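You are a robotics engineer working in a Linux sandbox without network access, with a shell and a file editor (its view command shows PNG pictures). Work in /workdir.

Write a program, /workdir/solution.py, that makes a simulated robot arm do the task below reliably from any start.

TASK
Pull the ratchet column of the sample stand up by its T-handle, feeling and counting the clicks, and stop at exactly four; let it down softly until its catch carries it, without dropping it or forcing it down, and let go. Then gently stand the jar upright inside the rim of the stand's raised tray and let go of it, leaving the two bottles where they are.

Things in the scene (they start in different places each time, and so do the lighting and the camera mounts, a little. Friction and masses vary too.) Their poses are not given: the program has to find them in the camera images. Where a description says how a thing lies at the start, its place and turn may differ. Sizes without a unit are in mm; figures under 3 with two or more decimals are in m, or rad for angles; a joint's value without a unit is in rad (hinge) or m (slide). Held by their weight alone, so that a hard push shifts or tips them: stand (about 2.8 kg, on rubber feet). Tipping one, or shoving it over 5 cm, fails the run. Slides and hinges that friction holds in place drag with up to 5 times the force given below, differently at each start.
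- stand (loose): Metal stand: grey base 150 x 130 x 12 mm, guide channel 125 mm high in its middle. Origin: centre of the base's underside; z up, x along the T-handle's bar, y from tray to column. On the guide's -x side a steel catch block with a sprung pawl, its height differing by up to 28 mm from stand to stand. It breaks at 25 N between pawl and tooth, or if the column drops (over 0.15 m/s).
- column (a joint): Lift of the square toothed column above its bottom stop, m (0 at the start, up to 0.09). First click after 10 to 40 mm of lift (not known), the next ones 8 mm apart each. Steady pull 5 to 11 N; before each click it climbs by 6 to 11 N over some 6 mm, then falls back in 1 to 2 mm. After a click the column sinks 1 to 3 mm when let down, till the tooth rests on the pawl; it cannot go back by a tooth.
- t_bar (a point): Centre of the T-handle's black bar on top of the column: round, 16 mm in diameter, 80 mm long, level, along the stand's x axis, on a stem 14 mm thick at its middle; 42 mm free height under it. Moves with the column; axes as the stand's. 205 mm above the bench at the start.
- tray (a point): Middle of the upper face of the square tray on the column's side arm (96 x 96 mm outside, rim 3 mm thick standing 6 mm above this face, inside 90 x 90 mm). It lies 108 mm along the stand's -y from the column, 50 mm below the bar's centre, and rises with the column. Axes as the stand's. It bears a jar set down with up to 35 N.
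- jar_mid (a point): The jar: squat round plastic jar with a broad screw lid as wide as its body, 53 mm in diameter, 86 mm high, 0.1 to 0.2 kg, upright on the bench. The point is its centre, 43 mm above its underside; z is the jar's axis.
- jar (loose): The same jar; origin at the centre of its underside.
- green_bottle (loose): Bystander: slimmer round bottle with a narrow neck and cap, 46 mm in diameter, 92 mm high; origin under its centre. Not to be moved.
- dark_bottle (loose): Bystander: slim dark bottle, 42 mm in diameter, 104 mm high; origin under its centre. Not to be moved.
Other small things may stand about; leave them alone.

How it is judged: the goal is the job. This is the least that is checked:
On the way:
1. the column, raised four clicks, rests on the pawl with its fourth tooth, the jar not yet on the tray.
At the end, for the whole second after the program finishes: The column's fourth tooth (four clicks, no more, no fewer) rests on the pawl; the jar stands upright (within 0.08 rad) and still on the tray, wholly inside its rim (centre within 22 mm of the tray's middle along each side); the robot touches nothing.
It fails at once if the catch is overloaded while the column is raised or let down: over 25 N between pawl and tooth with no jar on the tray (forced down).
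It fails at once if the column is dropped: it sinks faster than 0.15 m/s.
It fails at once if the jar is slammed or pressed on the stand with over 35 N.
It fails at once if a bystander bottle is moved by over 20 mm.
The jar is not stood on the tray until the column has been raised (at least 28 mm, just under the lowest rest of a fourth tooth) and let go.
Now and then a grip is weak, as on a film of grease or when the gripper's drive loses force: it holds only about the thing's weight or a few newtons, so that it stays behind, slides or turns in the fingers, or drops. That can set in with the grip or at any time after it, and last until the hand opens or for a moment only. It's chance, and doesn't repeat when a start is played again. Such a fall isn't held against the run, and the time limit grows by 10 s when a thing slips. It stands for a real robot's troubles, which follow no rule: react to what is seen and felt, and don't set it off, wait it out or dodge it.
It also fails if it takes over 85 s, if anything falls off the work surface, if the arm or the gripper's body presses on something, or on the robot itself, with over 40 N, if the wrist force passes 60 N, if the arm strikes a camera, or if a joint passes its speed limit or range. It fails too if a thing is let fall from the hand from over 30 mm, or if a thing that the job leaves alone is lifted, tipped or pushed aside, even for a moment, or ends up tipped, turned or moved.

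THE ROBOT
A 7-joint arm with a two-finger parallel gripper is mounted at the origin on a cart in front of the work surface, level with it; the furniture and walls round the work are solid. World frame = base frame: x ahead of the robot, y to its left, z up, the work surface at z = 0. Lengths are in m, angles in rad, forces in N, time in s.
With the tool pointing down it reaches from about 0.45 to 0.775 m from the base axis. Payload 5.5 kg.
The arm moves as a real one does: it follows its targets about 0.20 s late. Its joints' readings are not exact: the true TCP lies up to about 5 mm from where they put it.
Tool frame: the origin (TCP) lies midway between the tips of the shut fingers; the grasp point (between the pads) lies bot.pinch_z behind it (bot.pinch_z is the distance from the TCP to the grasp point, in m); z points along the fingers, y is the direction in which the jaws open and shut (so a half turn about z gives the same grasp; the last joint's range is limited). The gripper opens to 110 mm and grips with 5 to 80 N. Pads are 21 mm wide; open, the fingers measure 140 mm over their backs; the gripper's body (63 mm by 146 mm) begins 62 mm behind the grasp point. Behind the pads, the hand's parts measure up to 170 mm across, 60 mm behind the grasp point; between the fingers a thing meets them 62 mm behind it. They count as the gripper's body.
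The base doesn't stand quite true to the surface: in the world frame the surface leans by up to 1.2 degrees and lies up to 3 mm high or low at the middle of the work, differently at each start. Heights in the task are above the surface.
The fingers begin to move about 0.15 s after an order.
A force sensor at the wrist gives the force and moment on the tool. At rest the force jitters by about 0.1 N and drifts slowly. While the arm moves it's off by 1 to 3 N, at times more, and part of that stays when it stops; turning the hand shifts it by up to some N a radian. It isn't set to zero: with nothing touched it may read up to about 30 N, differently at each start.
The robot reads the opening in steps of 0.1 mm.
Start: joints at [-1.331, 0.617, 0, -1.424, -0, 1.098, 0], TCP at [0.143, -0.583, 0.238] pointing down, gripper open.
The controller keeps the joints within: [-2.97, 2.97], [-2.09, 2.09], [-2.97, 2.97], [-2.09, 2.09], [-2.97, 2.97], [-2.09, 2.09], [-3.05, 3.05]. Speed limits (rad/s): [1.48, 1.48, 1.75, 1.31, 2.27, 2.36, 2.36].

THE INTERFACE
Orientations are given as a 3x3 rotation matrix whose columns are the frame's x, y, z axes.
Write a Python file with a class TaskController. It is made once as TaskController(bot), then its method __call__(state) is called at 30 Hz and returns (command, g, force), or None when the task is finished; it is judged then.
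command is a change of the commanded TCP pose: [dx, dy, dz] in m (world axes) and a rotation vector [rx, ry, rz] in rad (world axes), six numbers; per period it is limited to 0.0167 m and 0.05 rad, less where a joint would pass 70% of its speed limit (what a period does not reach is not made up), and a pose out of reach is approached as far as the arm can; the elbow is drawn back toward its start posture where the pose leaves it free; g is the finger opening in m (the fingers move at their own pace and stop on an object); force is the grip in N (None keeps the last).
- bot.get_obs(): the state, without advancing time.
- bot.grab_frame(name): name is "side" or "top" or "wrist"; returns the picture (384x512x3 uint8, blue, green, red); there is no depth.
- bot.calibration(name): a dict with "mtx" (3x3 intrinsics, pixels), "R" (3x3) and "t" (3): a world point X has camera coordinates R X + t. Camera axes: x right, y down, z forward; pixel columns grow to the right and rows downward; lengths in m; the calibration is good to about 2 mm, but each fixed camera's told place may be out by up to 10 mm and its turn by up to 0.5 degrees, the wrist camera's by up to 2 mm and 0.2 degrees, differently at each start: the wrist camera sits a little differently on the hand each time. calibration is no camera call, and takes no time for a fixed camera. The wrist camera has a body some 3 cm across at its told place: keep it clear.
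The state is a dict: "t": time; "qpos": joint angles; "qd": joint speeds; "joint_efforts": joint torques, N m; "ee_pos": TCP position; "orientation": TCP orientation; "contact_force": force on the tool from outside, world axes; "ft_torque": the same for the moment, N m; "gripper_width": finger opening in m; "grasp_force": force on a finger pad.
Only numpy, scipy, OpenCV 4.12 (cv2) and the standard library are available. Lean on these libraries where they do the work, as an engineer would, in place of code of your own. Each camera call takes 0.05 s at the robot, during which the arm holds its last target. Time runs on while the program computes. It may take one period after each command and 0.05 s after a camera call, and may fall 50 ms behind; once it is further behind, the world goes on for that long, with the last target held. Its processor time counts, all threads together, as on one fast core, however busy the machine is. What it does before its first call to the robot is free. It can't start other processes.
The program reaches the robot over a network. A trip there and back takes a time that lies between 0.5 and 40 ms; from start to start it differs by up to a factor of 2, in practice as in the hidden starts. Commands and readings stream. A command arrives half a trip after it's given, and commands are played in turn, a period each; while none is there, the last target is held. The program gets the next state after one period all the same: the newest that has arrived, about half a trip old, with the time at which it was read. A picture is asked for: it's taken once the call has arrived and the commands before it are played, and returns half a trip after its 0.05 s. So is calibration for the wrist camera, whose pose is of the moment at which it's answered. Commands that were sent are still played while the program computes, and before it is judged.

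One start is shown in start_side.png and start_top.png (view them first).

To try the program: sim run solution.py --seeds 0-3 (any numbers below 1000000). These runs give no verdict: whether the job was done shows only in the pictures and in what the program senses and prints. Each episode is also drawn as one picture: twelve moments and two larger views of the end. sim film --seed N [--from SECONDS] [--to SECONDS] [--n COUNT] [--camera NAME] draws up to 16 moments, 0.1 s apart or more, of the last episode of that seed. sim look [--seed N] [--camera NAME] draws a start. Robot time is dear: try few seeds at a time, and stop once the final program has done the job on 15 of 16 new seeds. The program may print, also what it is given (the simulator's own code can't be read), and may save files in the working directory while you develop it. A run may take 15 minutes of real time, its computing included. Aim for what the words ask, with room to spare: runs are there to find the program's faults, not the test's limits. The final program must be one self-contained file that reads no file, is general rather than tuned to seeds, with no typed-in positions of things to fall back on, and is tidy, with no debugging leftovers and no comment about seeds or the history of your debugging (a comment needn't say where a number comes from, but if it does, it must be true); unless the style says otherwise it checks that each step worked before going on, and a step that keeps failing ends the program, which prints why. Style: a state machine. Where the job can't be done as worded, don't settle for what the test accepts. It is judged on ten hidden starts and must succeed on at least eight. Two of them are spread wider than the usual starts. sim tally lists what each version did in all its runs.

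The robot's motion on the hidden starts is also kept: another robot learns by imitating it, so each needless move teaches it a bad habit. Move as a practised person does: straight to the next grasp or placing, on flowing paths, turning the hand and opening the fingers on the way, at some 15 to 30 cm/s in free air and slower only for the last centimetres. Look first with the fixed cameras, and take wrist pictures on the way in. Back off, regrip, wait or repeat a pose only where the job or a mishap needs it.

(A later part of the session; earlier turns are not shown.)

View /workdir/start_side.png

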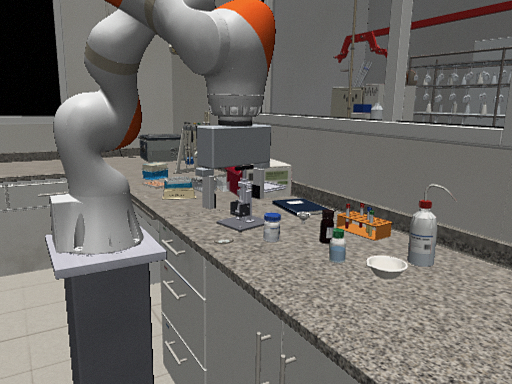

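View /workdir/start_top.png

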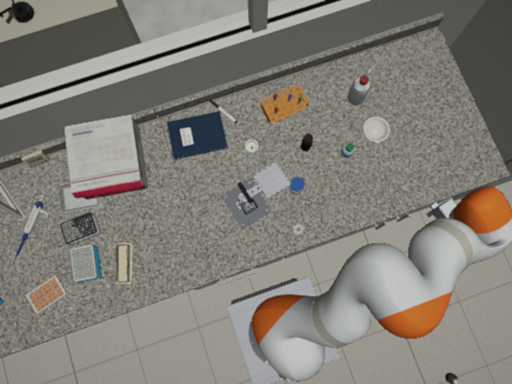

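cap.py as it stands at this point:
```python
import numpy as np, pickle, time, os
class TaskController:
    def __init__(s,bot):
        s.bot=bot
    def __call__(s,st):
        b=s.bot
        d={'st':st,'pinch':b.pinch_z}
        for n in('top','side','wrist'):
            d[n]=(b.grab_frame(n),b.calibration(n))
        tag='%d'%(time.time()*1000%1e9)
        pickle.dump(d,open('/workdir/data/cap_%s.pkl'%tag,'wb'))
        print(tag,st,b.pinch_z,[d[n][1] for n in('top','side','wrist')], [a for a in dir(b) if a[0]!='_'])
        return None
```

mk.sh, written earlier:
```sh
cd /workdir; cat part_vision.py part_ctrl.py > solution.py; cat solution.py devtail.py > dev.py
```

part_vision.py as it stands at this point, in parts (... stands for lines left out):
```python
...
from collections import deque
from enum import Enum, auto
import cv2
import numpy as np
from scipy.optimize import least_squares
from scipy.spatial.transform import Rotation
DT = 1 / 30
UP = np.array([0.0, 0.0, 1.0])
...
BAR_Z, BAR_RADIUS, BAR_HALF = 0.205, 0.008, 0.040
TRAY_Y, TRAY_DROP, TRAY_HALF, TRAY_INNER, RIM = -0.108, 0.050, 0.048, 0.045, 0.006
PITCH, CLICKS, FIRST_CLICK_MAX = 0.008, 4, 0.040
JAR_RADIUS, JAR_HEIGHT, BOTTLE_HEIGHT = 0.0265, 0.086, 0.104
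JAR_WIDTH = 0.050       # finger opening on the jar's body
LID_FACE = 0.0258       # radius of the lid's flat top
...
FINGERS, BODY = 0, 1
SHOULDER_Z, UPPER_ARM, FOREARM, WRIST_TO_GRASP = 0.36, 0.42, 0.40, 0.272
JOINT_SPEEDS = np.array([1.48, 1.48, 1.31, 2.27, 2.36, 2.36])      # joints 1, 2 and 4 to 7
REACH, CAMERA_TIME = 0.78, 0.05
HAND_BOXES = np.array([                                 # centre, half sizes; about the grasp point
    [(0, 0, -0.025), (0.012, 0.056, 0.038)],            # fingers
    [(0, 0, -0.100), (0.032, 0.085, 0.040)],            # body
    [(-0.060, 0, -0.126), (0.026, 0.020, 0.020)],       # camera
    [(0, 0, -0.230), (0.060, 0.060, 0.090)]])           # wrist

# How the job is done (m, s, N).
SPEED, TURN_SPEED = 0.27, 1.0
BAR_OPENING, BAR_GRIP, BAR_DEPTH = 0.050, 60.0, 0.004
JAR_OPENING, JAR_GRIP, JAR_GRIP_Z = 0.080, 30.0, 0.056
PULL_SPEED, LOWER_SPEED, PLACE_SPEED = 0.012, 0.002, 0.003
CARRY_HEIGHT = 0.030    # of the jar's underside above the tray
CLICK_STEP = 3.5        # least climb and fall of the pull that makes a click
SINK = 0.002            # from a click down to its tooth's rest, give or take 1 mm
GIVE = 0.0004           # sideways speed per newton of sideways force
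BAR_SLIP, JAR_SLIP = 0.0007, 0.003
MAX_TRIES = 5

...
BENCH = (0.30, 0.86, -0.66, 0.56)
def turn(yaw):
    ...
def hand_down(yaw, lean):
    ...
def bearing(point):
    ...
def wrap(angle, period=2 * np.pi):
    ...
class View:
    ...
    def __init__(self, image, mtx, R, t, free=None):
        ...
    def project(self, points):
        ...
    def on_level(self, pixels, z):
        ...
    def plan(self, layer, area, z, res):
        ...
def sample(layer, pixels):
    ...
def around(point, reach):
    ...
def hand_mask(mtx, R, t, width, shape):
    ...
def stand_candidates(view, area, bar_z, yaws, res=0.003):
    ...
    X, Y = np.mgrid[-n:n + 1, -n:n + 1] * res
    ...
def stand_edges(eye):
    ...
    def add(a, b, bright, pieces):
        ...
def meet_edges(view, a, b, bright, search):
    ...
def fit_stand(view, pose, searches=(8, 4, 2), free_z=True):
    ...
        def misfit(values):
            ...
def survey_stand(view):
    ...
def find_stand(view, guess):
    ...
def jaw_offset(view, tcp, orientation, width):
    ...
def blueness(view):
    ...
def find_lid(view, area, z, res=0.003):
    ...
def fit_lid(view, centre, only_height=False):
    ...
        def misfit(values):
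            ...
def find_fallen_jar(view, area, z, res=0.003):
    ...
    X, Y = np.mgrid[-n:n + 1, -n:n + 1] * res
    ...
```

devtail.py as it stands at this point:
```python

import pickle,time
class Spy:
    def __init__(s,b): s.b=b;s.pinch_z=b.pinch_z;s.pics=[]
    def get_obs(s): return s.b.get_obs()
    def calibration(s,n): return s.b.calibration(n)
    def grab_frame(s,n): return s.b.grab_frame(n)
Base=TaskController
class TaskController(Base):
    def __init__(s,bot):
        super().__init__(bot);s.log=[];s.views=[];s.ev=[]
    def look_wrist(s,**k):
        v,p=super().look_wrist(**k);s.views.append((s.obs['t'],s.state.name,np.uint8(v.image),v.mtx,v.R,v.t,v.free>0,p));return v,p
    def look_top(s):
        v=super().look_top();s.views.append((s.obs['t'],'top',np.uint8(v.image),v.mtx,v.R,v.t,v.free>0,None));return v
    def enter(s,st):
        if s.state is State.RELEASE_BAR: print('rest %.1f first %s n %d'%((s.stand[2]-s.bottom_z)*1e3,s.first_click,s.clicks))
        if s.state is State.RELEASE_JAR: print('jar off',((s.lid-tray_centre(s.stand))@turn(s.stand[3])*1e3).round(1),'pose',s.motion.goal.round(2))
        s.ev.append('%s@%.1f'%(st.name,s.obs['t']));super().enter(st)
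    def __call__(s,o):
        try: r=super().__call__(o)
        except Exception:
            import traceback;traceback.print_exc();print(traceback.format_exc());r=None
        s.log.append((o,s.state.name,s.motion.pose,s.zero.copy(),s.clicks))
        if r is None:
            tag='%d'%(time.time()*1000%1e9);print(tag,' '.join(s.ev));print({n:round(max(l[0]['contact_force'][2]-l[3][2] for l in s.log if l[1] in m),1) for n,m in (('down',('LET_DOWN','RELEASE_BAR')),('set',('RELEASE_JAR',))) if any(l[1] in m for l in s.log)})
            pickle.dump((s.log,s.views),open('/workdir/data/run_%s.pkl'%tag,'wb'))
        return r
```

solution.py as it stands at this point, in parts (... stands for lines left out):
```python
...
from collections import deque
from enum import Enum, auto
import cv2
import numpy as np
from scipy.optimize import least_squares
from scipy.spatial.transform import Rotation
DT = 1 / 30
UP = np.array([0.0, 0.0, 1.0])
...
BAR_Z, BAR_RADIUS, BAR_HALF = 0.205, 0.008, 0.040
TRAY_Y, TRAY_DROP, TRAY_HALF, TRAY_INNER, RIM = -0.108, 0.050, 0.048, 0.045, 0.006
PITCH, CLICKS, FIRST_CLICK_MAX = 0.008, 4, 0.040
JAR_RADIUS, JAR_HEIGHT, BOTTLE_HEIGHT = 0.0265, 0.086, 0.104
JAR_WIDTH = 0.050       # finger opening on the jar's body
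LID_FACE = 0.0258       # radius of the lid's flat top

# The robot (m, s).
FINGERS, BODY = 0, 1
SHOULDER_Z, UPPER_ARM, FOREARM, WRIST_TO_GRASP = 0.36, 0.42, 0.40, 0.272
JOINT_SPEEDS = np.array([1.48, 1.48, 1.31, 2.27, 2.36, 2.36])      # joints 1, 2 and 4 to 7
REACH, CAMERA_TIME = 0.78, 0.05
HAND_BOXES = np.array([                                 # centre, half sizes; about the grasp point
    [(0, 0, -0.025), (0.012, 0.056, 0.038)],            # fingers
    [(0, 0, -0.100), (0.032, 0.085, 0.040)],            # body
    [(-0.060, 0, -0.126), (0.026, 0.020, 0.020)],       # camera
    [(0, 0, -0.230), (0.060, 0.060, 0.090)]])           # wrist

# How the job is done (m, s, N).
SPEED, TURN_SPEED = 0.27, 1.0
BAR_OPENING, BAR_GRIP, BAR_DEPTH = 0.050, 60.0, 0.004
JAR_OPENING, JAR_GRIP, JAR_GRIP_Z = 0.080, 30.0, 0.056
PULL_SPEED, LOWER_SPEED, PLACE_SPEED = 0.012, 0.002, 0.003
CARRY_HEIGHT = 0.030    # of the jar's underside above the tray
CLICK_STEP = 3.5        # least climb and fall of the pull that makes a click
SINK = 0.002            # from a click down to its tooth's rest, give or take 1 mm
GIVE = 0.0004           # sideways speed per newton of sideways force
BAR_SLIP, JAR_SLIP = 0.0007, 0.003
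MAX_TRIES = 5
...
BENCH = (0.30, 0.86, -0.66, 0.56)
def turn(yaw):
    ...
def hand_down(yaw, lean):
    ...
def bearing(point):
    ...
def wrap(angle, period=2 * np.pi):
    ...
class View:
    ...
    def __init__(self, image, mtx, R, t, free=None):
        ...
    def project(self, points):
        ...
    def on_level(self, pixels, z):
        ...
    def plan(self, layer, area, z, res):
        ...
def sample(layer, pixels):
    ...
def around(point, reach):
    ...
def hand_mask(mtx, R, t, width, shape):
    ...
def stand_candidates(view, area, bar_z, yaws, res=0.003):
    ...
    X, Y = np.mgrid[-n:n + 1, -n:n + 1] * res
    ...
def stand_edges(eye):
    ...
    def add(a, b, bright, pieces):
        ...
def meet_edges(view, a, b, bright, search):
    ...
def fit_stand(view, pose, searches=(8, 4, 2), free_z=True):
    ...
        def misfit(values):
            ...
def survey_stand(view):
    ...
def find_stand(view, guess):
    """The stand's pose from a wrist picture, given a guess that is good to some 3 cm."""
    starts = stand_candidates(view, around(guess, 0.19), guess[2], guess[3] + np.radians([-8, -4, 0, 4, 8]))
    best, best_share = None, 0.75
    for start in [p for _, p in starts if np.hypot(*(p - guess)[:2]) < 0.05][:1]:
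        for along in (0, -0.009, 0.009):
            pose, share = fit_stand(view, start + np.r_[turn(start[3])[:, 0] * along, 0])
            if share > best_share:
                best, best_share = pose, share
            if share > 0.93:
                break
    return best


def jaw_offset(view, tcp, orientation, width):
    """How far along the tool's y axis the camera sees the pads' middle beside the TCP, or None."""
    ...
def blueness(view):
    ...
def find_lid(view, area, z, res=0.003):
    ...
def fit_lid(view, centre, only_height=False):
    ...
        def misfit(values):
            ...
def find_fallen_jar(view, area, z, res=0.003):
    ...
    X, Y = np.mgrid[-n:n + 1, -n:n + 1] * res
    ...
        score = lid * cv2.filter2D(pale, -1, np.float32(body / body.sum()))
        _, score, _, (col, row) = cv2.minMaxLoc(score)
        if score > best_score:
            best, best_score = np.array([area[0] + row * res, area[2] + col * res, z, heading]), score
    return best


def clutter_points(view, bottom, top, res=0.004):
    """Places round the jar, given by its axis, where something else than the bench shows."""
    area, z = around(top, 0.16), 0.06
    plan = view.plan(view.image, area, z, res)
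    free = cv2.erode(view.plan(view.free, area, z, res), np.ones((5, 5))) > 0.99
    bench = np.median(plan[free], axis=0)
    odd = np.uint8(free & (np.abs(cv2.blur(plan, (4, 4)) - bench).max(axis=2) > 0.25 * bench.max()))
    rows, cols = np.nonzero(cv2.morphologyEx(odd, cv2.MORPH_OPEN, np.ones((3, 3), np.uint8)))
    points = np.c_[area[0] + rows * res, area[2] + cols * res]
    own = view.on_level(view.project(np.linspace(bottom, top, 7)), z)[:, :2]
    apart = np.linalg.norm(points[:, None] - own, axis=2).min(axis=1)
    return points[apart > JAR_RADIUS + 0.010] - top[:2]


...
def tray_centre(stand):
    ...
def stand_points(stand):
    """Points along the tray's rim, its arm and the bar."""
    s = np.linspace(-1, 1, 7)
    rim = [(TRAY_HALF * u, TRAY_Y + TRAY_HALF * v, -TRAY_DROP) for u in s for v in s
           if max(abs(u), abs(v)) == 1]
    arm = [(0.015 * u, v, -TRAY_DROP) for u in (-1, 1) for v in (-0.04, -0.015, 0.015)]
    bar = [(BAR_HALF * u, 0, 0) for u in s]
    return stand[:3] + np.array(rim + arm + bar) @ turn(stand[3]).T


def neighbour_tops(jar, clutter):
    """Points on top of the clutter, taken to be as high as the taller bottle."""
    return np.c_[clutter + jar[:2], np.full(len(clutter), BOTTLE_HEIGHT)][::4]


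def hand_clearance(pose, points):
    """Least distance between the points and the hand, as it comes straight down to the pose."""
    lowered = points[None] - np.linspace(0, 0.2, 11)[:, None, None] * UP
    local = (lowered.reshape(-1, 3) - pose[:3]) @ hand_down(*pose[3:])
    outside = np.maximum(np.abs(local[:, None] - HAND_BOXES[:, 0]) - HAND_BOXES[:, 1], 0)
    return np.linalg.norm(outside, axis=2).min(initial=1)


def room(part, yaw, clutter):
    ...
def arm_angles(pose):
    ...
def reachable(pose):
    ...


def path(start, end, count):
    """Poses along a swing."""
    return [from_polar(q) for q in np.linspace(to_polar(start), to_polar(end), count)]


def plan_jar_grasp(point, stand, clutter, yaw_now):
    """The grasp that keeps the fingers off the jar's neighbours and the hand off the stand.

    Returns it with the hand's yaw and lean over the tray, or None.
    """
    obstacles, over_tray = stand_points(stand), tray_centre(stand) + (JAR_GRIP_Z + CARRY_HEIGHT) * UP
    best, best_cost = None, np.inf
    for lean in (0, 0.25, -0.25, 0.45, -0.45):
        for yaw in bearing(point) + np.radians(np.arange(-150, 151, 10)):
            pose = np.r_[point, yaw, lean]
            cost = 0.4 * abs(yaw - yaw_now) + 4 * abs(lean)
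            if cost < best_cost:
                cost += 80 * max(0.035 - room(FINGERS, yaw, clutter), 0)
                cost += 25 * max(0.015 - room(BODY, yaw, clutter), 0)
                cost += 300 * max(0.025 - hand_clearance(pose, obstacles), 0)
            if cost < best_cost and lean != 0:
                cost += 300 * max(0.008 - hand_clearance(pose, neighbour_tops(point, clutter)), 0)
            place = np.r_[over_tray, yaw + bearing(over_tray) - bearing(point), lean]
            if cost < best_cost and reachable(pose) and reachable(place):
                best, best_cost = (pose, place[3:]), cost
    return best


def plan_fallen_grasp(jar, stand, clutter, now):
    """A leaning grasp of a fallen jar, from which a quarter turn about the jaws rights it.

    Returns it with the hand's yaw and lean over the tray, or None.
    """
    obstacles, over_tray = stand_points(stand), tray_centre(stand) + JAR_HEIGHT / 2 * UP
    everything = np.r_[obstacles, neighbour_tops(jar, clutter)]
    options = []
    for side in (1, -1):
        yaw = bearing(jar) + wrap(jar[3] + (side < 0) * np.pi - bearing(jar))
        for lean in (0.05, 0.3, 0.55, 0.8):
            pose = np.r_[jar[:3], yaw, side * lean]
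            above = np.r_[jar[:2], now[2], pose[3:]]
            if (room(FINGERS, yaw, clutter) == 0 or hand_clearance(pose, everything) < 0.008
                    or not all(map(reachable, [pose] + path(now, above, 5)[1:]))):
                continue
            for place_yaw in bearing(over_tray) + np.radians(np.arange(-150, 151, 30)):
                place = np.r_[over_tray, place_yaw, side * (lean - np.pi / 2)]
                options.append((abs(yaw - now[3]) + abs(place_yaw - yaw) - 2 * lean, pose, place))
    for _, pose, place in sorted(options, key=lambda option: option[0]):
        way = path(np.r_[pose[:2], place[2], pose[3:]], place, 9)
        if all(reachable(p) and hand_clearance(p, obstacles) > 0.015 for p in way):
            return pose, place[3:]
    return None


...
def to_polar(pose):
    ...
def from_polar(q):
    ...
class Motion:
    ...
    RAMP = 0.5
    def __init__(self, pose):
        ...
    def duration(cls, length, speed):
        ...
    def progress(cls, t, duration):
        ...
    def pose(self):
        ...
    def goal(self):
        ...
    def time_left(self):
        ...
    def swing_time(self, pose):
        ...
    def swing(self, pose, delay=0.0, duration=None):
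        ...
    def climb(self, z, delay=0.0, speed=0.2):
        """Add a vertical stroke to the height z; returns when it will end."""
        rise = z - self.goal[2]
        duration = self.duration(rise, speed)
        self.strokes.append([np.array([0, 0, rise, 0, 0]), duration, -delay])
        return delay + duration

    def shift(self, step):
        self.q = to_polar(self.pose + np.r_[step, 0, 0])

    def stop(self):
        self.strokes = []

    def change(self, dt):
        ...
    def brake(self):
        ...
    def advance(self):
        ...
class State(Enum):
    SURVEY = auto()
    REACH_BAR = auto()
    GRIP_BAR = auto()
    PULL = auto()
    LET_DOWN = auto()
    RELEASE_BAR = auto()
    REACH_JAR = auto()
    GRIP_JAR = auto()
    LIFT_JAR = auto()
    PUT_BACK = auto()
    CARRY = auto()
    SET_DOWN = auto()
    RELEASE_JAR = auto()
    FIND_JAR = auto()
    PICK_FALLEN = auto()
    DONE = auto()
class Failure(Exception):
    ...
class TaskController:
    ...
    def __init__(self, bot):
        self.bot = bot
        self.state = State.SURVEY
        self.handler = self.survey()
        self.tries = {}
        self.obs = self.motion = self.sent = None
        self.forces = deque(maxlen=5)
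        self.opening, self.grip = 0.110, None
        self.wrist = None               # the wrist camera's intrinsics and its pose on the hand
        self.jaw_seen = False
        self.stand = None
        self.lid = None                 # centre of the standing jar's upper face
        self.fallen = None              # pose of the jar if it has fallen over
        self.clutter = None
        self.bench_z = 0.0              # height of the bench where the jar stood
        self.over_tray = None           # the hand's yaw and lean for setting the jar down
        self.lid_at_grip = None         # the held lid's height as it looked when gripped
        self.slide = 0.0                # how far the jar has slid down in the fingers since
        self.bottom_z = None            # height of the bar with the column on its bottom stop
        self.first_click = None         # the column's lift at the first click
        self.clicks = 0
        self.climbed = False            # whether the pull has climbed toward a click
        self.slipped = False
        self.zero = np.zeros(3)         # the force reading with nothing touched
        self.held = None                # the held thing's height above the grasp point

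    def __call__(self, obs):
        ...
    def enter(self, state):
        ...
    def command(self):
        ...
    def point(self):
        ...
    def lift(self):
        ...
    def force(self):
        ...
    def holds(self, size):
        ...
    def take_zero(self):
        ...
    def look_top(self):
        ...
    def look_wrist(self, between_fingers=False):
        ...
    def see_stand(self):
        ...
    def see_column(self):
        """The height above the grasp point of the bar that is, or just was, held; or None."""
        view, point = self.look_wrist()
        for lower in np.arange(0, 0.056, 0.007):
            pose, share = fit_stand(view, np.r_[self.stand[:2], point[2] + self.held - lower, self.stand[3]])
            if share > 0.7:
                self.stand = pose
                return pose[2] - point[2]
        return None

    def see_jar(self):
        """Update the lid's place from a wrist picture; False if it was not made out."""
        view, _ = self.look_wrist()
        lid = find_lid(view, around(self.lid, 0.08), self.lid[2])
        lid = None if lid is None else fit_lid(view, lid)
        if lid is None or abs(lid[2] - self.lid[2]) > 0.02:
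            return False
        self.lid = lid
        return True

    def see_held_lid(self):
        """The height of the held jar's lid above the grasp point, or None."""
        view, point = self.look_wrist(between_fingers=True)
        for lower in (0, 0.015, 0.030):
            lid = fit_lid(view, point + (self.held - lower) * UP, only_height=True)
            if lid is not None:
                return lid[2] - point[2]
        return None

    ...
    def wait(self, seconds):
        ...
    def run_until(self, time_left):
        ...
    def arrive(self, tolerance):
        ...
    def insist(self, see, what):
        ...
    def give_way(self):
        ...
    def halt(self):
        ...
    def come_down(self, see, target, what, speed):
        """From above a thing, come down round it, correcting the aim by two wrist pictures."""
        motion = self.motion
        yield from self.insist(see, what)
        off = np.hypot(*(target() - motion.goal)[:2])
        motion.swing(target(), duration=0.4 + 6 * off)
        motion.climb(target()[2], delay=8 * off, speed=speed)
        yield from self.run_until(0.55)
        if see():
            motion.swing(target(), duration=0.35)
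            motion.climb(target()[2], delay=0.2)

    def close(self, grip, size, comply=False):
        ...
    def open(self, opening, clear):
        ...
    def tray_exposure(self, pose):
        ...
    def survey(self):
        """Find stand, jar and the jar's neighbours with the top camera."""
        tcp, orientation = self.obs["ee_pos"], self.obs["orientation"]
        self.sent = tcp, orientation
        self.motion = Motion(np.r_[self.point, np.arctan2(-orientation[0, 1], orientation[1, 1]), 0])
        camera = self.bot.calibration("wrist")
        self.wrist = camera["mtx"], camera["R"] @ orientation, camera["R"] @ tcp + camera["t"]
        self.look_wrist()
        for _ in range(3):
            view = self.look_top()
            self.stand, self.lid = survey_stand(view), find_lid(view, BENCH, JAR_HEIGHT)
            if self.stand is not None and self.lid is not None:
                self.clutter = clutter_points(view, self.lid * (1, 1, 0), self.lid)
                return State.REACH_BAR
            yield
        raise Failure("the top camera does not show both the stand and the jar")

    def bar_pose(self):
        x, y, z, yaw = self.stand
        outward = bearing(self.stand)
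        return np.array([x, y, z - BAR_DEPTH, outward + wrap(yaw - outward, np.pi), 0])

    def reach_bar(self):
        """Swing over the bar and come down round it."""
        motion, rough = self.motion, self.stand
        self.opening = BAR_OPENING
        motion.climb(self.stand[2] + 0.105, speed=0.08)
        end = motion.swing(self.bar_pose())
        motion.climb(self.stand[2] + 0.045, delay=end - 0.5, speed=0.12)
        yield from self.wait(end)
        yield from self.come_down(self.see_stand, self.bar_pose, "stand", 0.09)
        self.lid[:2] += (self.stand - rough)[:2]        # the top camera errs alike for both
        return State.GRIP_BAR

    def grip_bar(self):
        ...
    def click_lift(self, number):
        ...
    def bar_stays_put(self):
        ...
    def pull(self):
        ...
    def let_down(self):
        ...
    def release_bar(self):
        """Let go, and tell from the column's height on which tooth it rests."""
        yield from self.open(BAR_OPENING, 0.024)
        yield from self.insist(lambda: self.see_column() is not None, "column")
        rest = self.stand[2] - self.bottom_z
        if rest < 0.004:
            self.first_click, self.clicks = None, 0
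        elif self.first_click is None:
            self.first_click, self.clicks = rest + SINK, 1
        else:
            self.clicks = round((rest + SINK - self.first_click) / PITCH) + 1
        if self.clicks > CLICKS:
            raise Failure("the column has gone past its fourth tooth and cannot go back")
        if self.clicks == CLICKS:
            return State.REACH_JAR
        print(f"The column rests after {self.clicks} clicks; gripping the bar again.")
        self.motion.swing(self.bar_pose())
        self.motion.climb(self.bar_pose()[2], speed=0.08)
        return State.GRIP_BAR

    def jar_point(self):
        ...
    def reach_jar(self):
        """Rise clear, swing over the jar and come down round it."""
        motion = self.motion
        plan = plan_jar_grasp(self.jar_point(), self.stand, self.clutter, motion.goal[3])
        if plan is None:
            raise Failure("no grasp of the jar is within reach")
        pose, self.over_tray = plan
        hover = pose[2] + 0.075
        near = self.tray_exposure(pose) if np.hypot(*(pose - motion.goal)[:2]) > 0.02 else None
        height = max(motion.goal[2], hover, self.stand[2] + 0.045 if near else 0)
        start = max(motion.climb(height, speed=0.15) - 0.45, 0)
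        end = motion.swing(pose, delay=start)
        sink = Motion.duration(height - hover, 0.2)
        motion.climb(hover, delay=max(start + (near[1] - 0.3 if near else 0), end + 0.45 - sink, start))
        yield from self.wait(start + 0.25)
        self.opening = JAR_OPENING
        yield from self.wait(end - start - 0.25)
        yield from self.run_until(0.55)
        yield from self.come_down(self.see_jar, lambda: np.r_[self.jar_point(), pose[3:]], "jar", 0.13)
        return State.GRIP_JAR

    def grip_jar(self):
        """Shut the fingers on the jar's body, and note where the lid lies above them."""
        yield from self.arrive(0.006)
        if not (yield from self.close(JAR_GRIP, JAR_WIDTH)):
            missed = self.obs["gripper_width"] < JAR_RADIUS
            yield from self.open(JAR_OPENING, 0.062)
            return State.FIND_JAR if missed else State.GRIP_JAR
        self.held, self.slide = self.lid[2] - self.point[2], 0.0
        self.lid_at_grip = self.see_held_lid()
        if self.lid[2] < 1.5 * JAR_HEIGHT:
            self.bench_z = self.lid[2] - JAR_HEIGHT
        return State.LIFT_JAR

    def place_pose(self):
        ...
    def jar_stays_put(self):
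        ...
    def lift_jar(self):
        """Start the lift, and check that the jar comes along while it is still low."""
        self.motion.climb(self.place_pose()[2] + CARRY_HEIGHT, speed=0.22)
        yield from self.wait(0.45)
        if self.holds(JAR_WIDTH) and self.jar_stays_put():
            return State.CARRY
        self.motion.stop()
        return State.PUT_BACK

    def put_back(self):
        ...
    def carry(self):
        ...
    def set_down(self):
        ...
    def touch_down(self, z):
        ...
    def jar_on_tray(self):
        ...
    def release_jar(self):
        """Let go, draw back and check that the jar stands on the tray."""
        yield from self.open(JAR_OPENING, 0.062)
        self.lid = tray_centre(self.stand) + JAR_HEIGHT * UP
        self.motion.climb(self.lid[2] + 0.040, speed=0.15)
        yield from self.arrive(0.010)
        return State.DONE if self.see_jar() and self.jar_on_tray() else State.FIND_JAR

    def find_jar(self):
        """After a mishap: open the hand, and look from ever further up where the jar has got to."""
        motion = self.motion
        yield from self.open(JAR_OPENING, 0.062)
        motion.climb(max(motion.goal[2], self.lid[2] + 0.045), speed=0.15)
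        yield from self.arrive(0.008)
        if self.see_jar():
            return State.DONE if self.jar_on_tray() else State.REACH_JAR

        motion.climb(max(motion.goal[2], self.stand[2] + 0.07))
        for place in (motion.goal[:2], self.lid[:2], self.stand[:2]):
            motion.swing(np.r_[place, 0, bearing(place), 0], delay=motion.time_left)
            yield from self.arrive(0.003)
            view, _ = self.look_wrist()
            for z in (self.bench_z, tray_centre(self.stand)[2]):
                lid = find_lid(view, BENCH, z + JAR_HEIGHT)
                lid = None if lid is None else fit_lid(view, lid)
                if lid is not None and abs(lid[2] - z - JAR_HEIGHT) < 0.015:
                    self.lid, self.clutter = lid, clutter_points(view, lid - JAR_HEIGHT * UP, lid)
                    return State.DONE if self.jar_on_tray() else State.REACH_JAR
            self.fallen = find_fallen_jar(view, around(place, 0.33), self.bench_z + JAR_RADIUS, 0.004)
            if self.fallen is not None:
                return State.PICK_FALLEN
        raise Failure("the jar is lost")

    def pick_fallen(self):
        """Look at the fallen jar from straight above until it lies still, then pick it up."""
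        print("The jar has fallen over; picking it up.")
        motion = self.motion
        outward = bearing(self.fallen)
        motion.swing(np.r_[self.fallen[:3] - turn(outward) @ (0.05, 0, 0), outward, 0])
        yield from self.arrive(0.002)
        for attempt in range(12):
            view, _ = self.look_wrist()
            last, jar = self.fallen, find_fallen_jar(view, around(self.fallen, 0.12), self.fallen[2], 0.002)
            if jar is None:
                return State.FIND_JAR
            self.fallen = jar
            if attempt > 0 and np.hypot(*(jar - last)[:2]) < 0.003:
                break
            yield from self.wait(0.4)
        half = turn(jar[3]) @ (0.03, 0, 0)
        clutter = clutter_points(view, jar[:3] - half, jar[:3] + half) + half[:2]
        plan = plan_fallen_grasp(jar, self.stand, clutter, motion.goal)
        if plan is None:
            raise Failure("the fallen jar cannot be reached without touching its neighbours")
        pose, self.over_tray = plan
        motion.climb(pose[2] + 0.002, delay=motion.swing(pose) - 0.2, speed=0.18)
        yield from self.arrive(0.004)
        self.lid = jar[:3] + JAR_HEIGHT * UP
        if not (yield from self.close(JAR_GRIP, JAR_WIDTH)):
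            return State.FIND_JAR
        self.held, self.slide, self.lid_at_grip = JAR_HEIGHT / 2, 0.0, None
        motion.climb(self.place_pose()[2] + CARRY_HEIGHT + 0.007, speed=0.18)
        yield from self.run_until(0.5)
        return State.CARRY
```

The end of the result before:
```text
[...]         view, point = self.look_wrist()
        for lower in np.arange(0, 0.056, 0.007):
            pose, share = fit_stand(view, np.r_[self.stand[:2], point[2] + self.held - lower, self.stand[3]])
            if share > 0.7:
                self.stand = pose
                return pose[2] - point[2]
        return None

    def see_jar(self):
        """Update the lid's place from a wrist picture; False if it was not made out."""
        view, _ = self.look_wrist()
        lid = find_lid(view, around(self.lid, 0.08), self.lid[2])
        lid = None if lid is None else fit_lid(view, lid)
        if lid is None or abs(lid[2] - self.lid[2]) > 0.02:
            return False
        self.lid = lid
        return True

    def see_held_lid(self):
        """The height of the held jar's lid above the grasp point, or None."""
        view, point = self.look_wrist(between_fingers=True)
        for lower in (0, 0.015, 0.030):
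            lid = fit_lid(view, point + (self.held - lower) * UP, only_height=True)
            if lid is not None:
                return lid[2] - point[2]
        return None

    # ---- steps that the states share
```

```bash
cd /workdir; python3 - <<'E'
def rep(a,b):
    global s
    assert s.count(a)==1,(a,s.count(a)); s=s.replace(a,b)
def span(a,b,new):
    global s
    i=s.index(a);j=s.index(b,i) if b else len(s);s=s[:i]+new+s[j:]
s=open('part_vision.py').read()
rep("FINGERS, BODY = 0, 1\n","")
rep("# wrist\n","# wrist\nFINGERS, BODY = 0, 1                                    # rows of HAND_BOXES\n")
rep("How the job is done (m, s, N)","How the job is done (m, rad, s, N)")
open('part_vision.py','w').write(s)
s=open('part_ctrl.py').read()
rep("abs(lid[2] - self.lid[2]) > 0.02:","abs(lid[2] - self.lid[2]) > 0.025:")
span("        for lower in np.arange(0, 0.056","    def see_jar",'''        best, best_share = None, 0.7
        for lower in np.arange(0, 0.056, 0.007):
            pose, share = fit_stand(view, np.r_[self.stand[:2], point[2] + self.held - lower, self.stand[3]])
            if share > best_share:
                best, best_share = pose, share
            if share > 0.85:
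                break
        if best is None:
            return None
        self.stand = best
        return best[2] - point[2]

''')
open('part_ctrl.py','w').write(s)
E
sh mk.sh; sim run solution.py --seeds 1000-1007
```

```text
seed 1000: ran (25.5 s, 0.15 s of it while the program computed)
  peaks (forces smoothed over 0.04 s; joint_speed as a share of its limit): {'wrist_N': 19.84, 'joint_speed': 0.28}
  printed:
    Done: the column rests 48.9 mm up after 4 clicks; the jar stands 2.5 mm from the tray's middle.
seed 1001: ran (2.05 s, 0.35 s of it while the program computed)
  peaks (forces smoothed over 0.04 s; joint_speed as a share of its limit): {'wrist_N': 0.06, 'joint_speed': 0.01}
  printed:
    Stopped in SURVEY: the top camera does not show both the stand and the jar
seed 1002: ran (25.48 s, 0.17 s of it while the program computed)
  peaks (forces smoothed over 0.04 s; joint_speed as a share of its limit): {'wrist_N': 18.54, 'joint_speed': 0.35}
  printed:
    Done: the column rests 42.7 mm up after 4 clicks; the jar stands 0.2 mm from the tray's middle.
seed 1003: ran (24.51 s, 0.17 s of it while the program computed)
  peaks (forces smoothed over 0.04 s; joint_speed as a share of its limit): {'wrist_N': 17.16, 'joint_speed': 0.36}
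  printed:
    Done: the column rests 54.1 mm up after 4 clicks; the jar stands 2.0 mm from the tray's middle.
seed 1004: ran (23.82 s, 0.12 s of it while the program computed)
  peaks (forces smoothed over 0.04 s; joint_speed as a share of its limit): {'wrist_N': 19.66, 'joint_speed': 0.41}
  printed:
    Done: the column rests 51.3 mm up after 4 clicks; the jar stands 0.2 mm from the tray's middle.
seed 1005: ran (26.51 s, 0.13 s of it while the program computed)
  peaks (forces smoothed over 0.04 s; joint_speed as a share of its limit): {'wrist_N': 18.13, 'joint_speed': 0.29}
  printed:
    Done: the column rests 57.3 mm up after 4 clicks; the jar stands 0.4 mm from the tray's middle.
seed 1006: ran (24.72 s, 0.15 s of it while the program computed)
  peaks (forces smoothed over 0.04 s; joint_speed as a share of its limit): {'wrist_N': 18.98, 'joint_speed': 0.31}
  printed:
    Done: the column rests 55.9 mm up after 4 clicks; the jar stands 1.7 mm from the tray's middle.
seed 1007: ran (23.52 s, 0.15 s of it while the program computed)
  peaks (forces smoothed over 0.04 s; joint_speed as a share of its limit): {'wrist_N': 16.92, 'joint_speed': 0.3}
  printed:
    Done: the column rests 51.1 mm up after 4 clicks; the jar stands 0.3 mm from the tray's middle.
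seed 1000 drawn, picture: /workdir/pics/film_52_1000.png
seed 1001 drawn, picture: /workdir/pics/film_52_1001.png
seed 1002 drawn, picture: /workdir/pics/film_52_1002.png
seed 1003 drawn, picture: /workdir/pics/film_52_1003.png
seed 1004 drawn, picture: /workdir/pics/film_52_1004.png
seed 1005 drawn, picture: /workdir/pics/film_52_1005.png
seed 1006 drawn, picture: /workdir/pics/film_52_1006.png
seed 1007 drawn, picture: /workdir/pics/film_52_1007.png
8 run
```

View /workdir/pics/film_52_1001.png

```bash
cd /workdir; sim run cap.py --seeds 1001 >/dev/null; cat > t11.py <<'E'
from solution import *
import pickle,glob
d=pickle.load(open(sorted(glob.glob('data/cap_*'))[-1],'rb'));im,c=d['top'];v=View(im,c['mtx'],c['R'],c['t'])
print(find_lid(v,BENCH,.086),survey_stand(v))
for s,p in stand_candidates(v,BENCH,BAR_Z,np.radians(np.arange(-180,180,8)))[:6]: print(s,p,fit_stand(v,p,(2,1),False))
print(blueness(v)[100:250,200:400].max(),np.median(v.grey))
cv2.imwrite('t.png',cv2.resize(im[90:290,150:400],None,fx=4,fy=4,interpolation=cv2.INTER_CUBIC))
E
python3 t11.py
```

View /workdir/t.png

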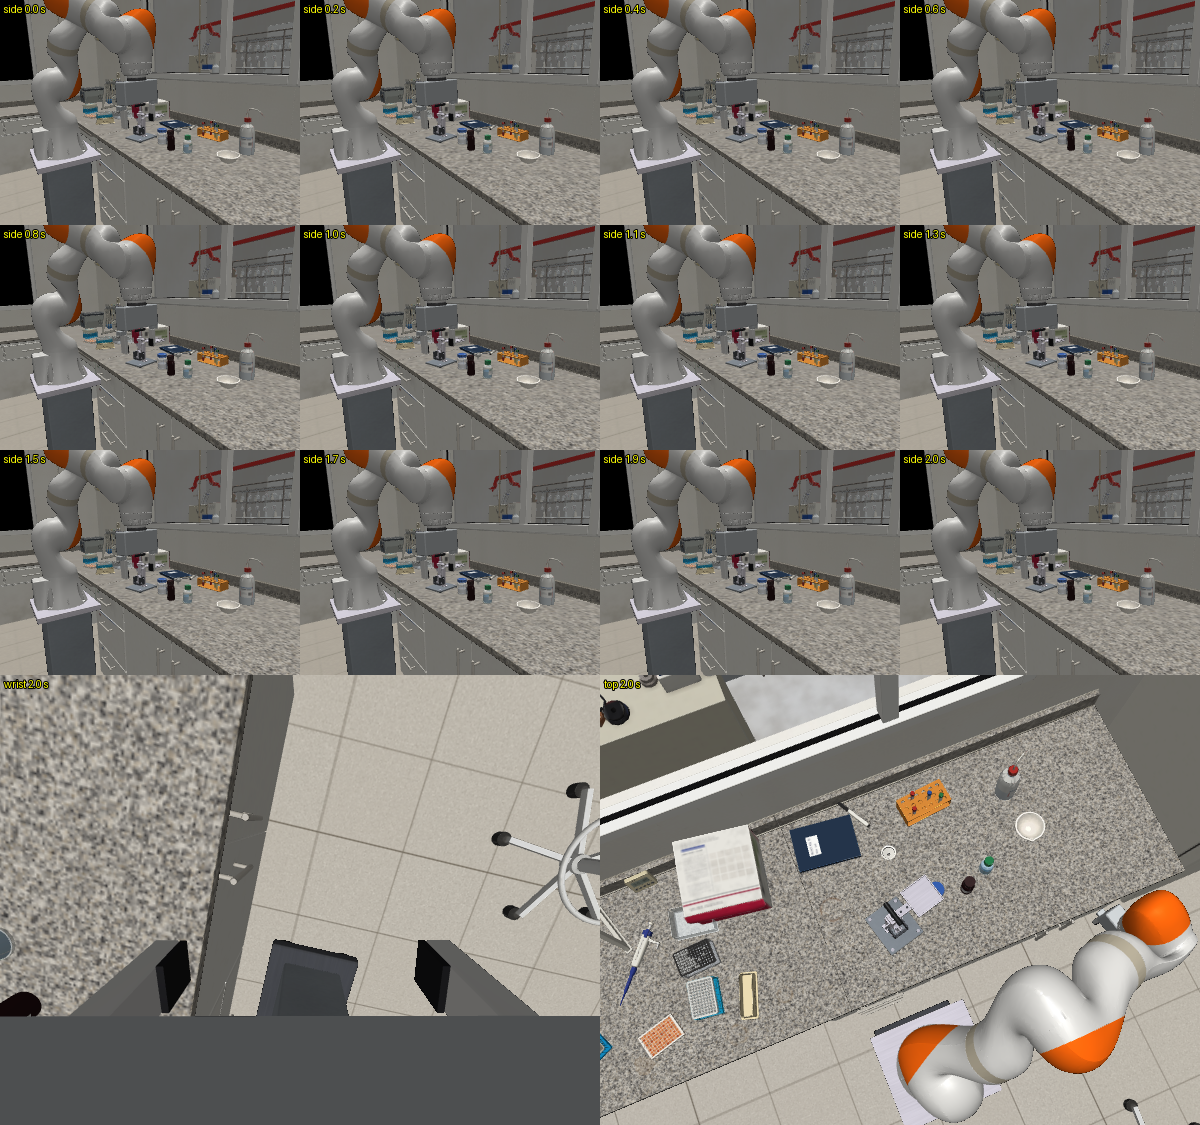

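```text
None [ 0.45074014 -0.06087979  0.205       0.24790157]
0.8776732087135315 [ 0.453      -0.06        0.205       0.20943951] (array([ 0.45074014, -0.06087979,  0.205     ,  0.24790157]), np.float64(1.0))
0.5703511238098145 [0.735      0.246      0.205      3.00196631] (array([0.73777026, 0.24523839, 0.205     , 2.98052142]), np.float64(0.34375))
0.4496951103210449 [0.642      0.423      0.205      1.46607657] (array([0.642     , 0.423     , 0.205     , 1.46607657]), 0.0)
0.43587103486061096 [ 0.414      -0.078       0.205       0.62831853] (array([ 0.43506199, -0.06334331,  0.205     ,  0.41585556]), np.float64(0.7083333333333334))
0.33946433663368225 [0.705      0.252      0.205      2.72271363] (array([0.705     , 0.252     , 0.205     , 2.72271363]), 0.0)
0.308420330286026 [ 0.483      -0.06        0.205      -0.20943951] (array([ 0.47102421, -0.05492978,  0.205     , -0.00195109]), np.float64(0.5))
0.50373137 135.0
```

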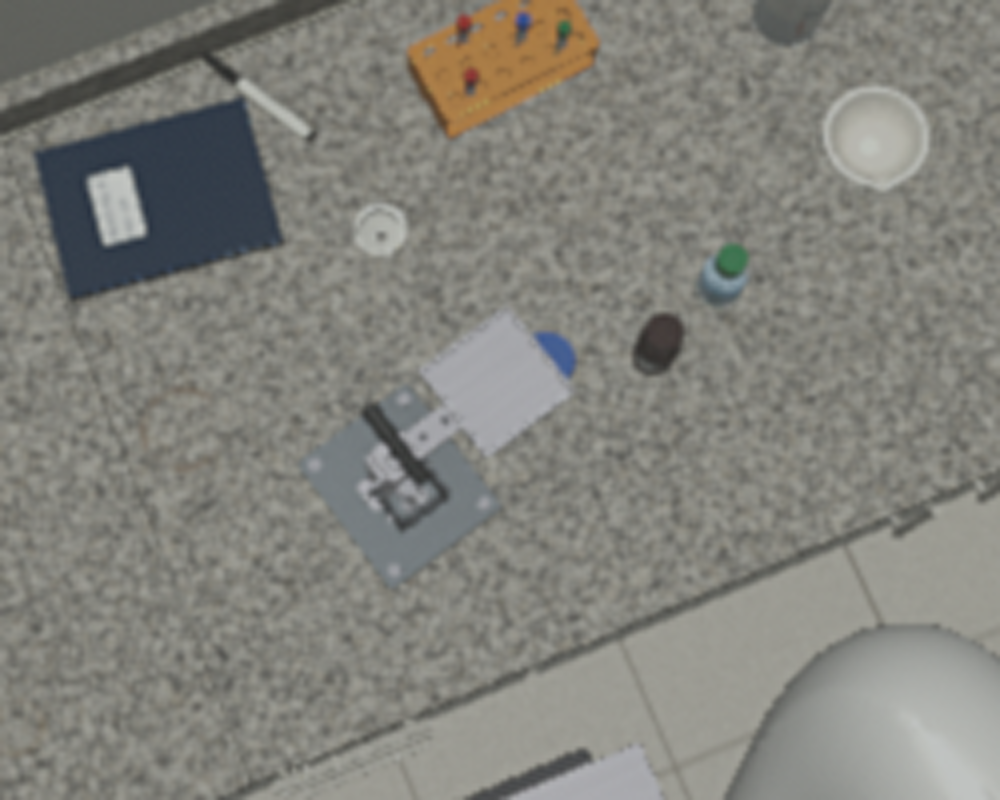

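```bash
cd /workdir; cp part_ctrl.py pc_bak.py; python3 - <<'E'
def rep(a,b):
    global s
    assert s.count(a)==1,(a,s.count(a)); s=s.replace(a,b)
def span(a,b,new):
    global s
    i=s.index(a);j=s.index(b,i) if b else len(s);s=s[:i]+new+s[j:]
s=open('part_vision.py').read()
rep("CARRY_HEIGHT = 0.030 ","HOVER = 0.075           # of the hand above its grasp of the jar, before it comes down\nSTEEP_LEAN = 0.5        # beyond it the wrist camera sees the lid too obliquely\nCARRY_HEIGHT = 0.030 ")
open('part_vision.py','w').write(s)
s=open('part_ctrl.py').read()
rep('''def clutter_points(view, bottom, top, res=0.004):
    """Places round the jar, given by its axis, where something else than the bench shows."""''','''def clutter_points(view, stand, bottom, top, res=0.004):
    """Places round the jar, given by its axis, where something other than bench or tray shows."""''')
rep('''    return points[apart > JAR_RADIUS + 0.010] - top[:2]''','''    tray = tray_centre(stand)
    overhead = view.on_level(view.project(np.c_[points, np.full(len(points), z)]), tray[2])
    beside_tray = np.abs((overhead - tray) @ turn(stand[3])).max(axis=1) > TRAY_HALF + 0.015
    return points[(apart > JAR_RADIUS + 0.010) & beside_tray] - top[:2]''')
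span('    """Points along the tray','    arm = [','''    """Points on the tray, its arm and the bar."""
    s = np.linspace(-1, 1, 7)
    tray = [(TRAY_HALF * u, TRAY_Y + TRAY_HALF * v, -TRAY_DROP) for u in s for v in s]
''')
rep("np.array(rim + arm + bar)","np.array(tray + arm + bar)")
span("def hand_clearance(","def room(",'''def seen_on_the_way(pose, points, hover):
    """The points about the grasp point, as the hand comes down to hover and goes on to the pose."""
    way = np.r_[np.linspace(pose[:3], hover, 4, endpoint=False), np.linspace(hover, hover + 0.14 * UP, 8)]
    return (points[None] - way[:, None]).reshape(-1, 3)


def hand_clearance(pose, points, hover=None):
    """Least distance between the points and the hand, on its way to the pose."""
    hover = pose[:3] + HOVER * UP if hover is None else hover
    local = seen_on_the_way(pose, points, hover) @ hand_down(*pose[3:])
    outside = np.maximum(np.abs(local[:, None] - HAND_BOXES[:, 0]) - HAND_BOXES[:, 1], 0)
    return np.linalg.norm(outside, axis=2).min(initial=1)


def jar_clearance(pose, points, hover):
    """Least distance between the points and the held jar, on its way out from the pose."""
    local = seen_on_the_way(pose, points, hover) - (JAR_HEIGHT / 2 - JAR_GRIP_Z) * UP
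    outside = np.c_[np.hypot(local[:, 0], local[:, 1]) - JAR_RADIUS, np.abs(local[:, 2]) - JAR_HEIGHT / 2]
    return np.linalg.norm(np.maximum(outside, 0), axis=1).min(initial=1)


''')
span("def plan_jar_grasp(","def plan_fallen_grasp",'''def plan_jar_grasp(point, stand, clutter, yaw_now):
    """The grasp that keeps clear of the jar's neighbours and of the stand.

    Beside the tray the hand leans away from it; under the tray it also comes in at a slant.
    Returns the grasp, the pose from which it is entered, and the yaw and lean over the tray; or None.
    """
    obstacles, neighbours = stand_points(stand), neighbour_tops(point, clutter)
    over_tray = tray_centre(stand) + (JAR_GRIP_Z + CARRY_HEIGHT) * UP
    best, best_cost = None, np.inf
    for tilt, stand_off in ((0, 0), (0.25, 0), (0.45, 0), (0.45, 0.05), (0.65, 0.05), (0.65, 0.08), (0.85, 0.08)):
        for yaw in bearing(point) + np.radians(np.arange(-150, 151, 10)):
            for lean in {tilt, -tilt}:
                cost = 0.4 * abs(yaw - yaw_now) + 4 * tilt + 10 * stand_off
                if cost > best_cost:
                    continue
                pose = np.r_[point, yaw, lean]
                hover = point + turn(yaw) @ (np.sign(lean) * stand_off, 0, HOVER)
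                gap = min(hand_clearance(pose, obstacles, hover), jar_clearance(pose, obstacles, hover))
                if gap < 0.005:
                    continue
                cost += (300 * max(0.025 - gap, 0) + 80 * max(0.035 - room(FINGERS, yaw, clutter), 0)
                         + 25 * max(0.015 - room(BODY, yaw, clutter), 0))
                if cost < best_cost and tilt > 0:
                    gap = min(hand_clearance(pose, neighbours, hover), jar_clearance(pose, neighbours, hover))
                    cost += 600 * max(0.010 - gap, 0)
                entry = np.r_[hover, yaw, lean]
                top = np.r_[hover[:2], over_tray[2], yaw, lean]
                place = np.r_[over_tray, yaw + bearing(over_tray) - bearing(hover), lean]
                if cost < best_cost and all(map(reachable, (pose, entry, top, place))):
                    best, best_cost = (pose, entry, place[3:]), cost
    return best


''')
rep('''    def shift(self, step):''','''    def glide(self, pose, speed):
        """Add a stroke straight to the pose; returns when it will end."""
        duration = self.duration(np.linalg.norm((pose - self.goal)[:3]), speed)
        self.strokes.append([to_polar(pose) - to_polar(self.goal), duration, 0.0])
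        return duration

    def shift(self, step):''')
rep("        self.over_tray = None ","        self.entry = None               # the hand's pose before and after its grasp of the jar\n        self.over_tray = None ")
rep('''    def see_held_lid(self):''','''    def search_lid(self, view, floor):
        """Look all over a wrist picture for the jar standing at this height; True if it is there."""
        lid = find_lid(view, BENCH, floor + JAR_HEIGHT)
        lid = None if lid is None else fit_lid(view, lid)
        if lid is None or abs(lid[2] - floor - JAR_HEIGHT) > 0.025:
            return False
        self.lid, self.clutter = lid, clutter_points(view, self.stand, lid - JAR_HEIGHT * UP, lid)
        return True

    def see_held_lid(self):''')
span("            if self.stand is not None and self.lid is not None:","    def bar_pose",'''            if self.stand is not None:
                if self.lid is not None:
                    self.clutter = clutter_points(view, self.stand, self.lid * (1, 1, 0), self.lid)
                return State.REACH_BAR
            yield
        raise Failure("the top camera does not show the stand")

''')
rep("Find stand, jar and the jar's neighbours with the top camera.","Find the stand and, unless the tray hides it, the jar and its neighbours with the top camera.")
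span("        yield from self.wait(end)\n        yield from self.come_down(self.see_stand","        return State.GRIP_BAR",'''        arrival = motion.clock + end
        tray = tray_centre(self.stand)
        by_tray = self.lid is None or np.hypot(*(self.lid - tray)[:2]) < 0.14
        if by_tray:                                     # look under the tray in passing
            while np.hypot(*(self.point - tray)[:2]) > 0.27:
                yield
            yield from self.insist(lambda: self.search_lid(self.look_wrist()[0], 0), "jar")
        yield from self.wait(arrival - motion.clock)
        yield from self.come_down(self.see_stand, self.bar_pose, "stand", 0.09)
        if not by_tray:                                 # the top camera errs alike for both
            self.lid[:2] += (self.stand - rough)[:2]
''')
span("        pose, self.over_tray = plan\n        hover = pose[2]","        yield from self.wait(start + 0.25)",'''        pose, self.entry, self.over_tray = plan
        hover = self.entry[2]
        near = self.tray_exposure(self.entry) if np.abs(self.entry - motion.goal).max() > 0.02 else None
        height = max(motion.goal[2], hover, self.stand[2] + 0.045 if near else 0)
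        start = max(motion.climb(height, speed=0.15) - 0.45, 0)
        end = motion.swing(self.entry, delay=start)
        sink = Motion.duration(height - hover, 0.2)
        motion.climb(hover, delay=max(start + (near[1] - 0.3 if near else 0), end + 0.45 - sink, start))
''')
rep('''        yield from self.run_until(0.55)
        yield from self.come_down(self.see_jar, lambda: np.r_[self.jar_point(), pose[3:]], "jar", 0.13)
''','''        if np.hypot(*(self.entry - pose)[:2]) > 0.01:   # under the tray, where the lid was seen in passing
            yield from self.run_until(0.25)
            motion.glide(pose, speed=0.13)
        else:
            yield from self.run_until(0.55)
            yield from self.come_down(self.see_jar, lambda: np.r_[self.jar_point(), pose[3:]], "jar", 0.13)
            self.entry = motion.goal + np.r_[HOVER * UP, 0, 0]
''')
rep("        self.lid_at_grip = self.see_held_lid()\n","        self.lid_at_grip = self.see_held_lid() if abs(self.over_tray[1]) < STEEP_LEAN else None\n")
rep('''        self.motion.climb(self.place_pose()[2] + CARRY_HEIGHT, speed=0.22)
''','''        motion = self.motion
        under_tray = np.hypot(*(self.entry - motion.goal)[:2]) > 0.01
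        clear = motion.glide(self.entry, speed=0.16) - 0.35 if under_tray else 0
        motion.climb(self.place_pose()[2] + CARRY_HEIGHT, delay=clear, speed=0.22)
''')
rep('''            return State.CARRY
        self.motion.stop()
        return State.PUT_BACK''','''            self.entry = None
            return State.CARRY
        motion.stop()
        return State.PUT_BACK''')
rep('''        self.motion.climb(self.lid[2] + 0.040, speed=0.15)
''','''        rise = self.motion.climb(self.lid[2] + 0.040, speed=0.15)
        if abs(self.over_tray[1]) > STEEP_LEAN:
            self.motion.swing(self.motion.goal * (1, 1, 1, 1, 0), delay=rise - 0.3)
''')
rep('''        motion.climb(max(motion.goal[2], self.lid[2] + 0.045), speed=0.15)
        yield from self.arrive(0.008)
        if self.see_jar():
''','''        if self.entry is None:
            motion.climb(max(motion.goal[2], self.lid[2] + 0.045), speed=0.15)
        else:
            motion.glide(self.entry, speed=0.15)
            self.entry = None
        yield from self.arrive(0.008)
        if self.see_jar():
''')
rep("        for place in (motion.goal[:2], self.lid[:2], self.stand[:2]):\n","        beyond_tray = self.stand[:3] + turn(self.stand[3]) @ (0, TRAY_Y - 0.22, 0)\n        for place in (motion.goal[:2], self.lid[:2], beyond_tray[:2], self.stand[:2]):\n")
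span("            for z in (self.bench_z, tray_centre","            self.fallen = find_fallen_jar",'''            if self.search_lid(view, self.bench_z) or self.search_lid(view, tray_centre(self.stand)[2]):
                return State.DONE if self.jar_on_tray() else State.REACH_JAR
''')
rep("clutter_points(view, jar[:3] - half","clutter_points(view, self.stand, jar[:3] - half")
open('part_ctrl.py','w').write(s)
s=open('devtail.py').read()
s=s.replace("        s.ev.append(","        if s.state is State.REACH_JAR: print('lid',s.lid.round(4),'rel tray',((s.lid-tray_centre(s.stand))@turn(s.stand[3])).round(3),'grasp',s.motion.goal.round(2),'entry',s.entry.round(2),'gaps',hand_clearance(s.motion.goal,stand_points(s.stand),s.entry[:3]),hand_clearance(s.motion.goal,neighbour_tops(s.lid,s.clutter),s.entry[:3]))\n        s.ev.append(")
open('devtail.py','w').write(s)
E
sh mk.sh; sim run dev.py --seeds 1001
```

```text
seed 1001: ran (22.2 s, 0.25 s of it while the program computed)
  peaks (forces smoothed over 0.04 s; joint_speed as a share of its limit): {'wrist_N': 17.73, 'joint_speed': 0.39}
  printed:
    rest 34.9 first 0.013118100632964924 n 4
    lid [ 0.4867 -0.2109  0.0835] rel tray [-0.005 -0.055 -0.104] grasp [ 0.49 -0.21  0.05 -1.28  0.45] entry [ 0.5  -0.26  0.13 -1.28  0.45] gaps 0.022236642553643944 0.0030261744937124593
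    jar off [ 2.1 -1.4 87.3] pose [ 0.48 -0.16  0.31 -1.12  0.45]
    Done: the column rests 34.9 mm up after 4 clicks; the jar stands 2.5 mm from the tray's middle.
    221878367 REACH_BAR@0.0 GRIP_BAR@4.0 PULL@5.0 LET_DOWN@9.1 RELEASE_BAR@10.5 REACH_JAR@10.8 GRIP_JAR@13.9 LIFT_JAR@15.5 CARRY@16.0 SET_DOWN@18.1 RELEASE_JAR@19.6 DONE@20.8
    {'down': np.float64(4.8), 'set': np.float64(6.4)}
seed 1001 drawn, picture: /workdir/pics/film_54_1001.png
1 run
```

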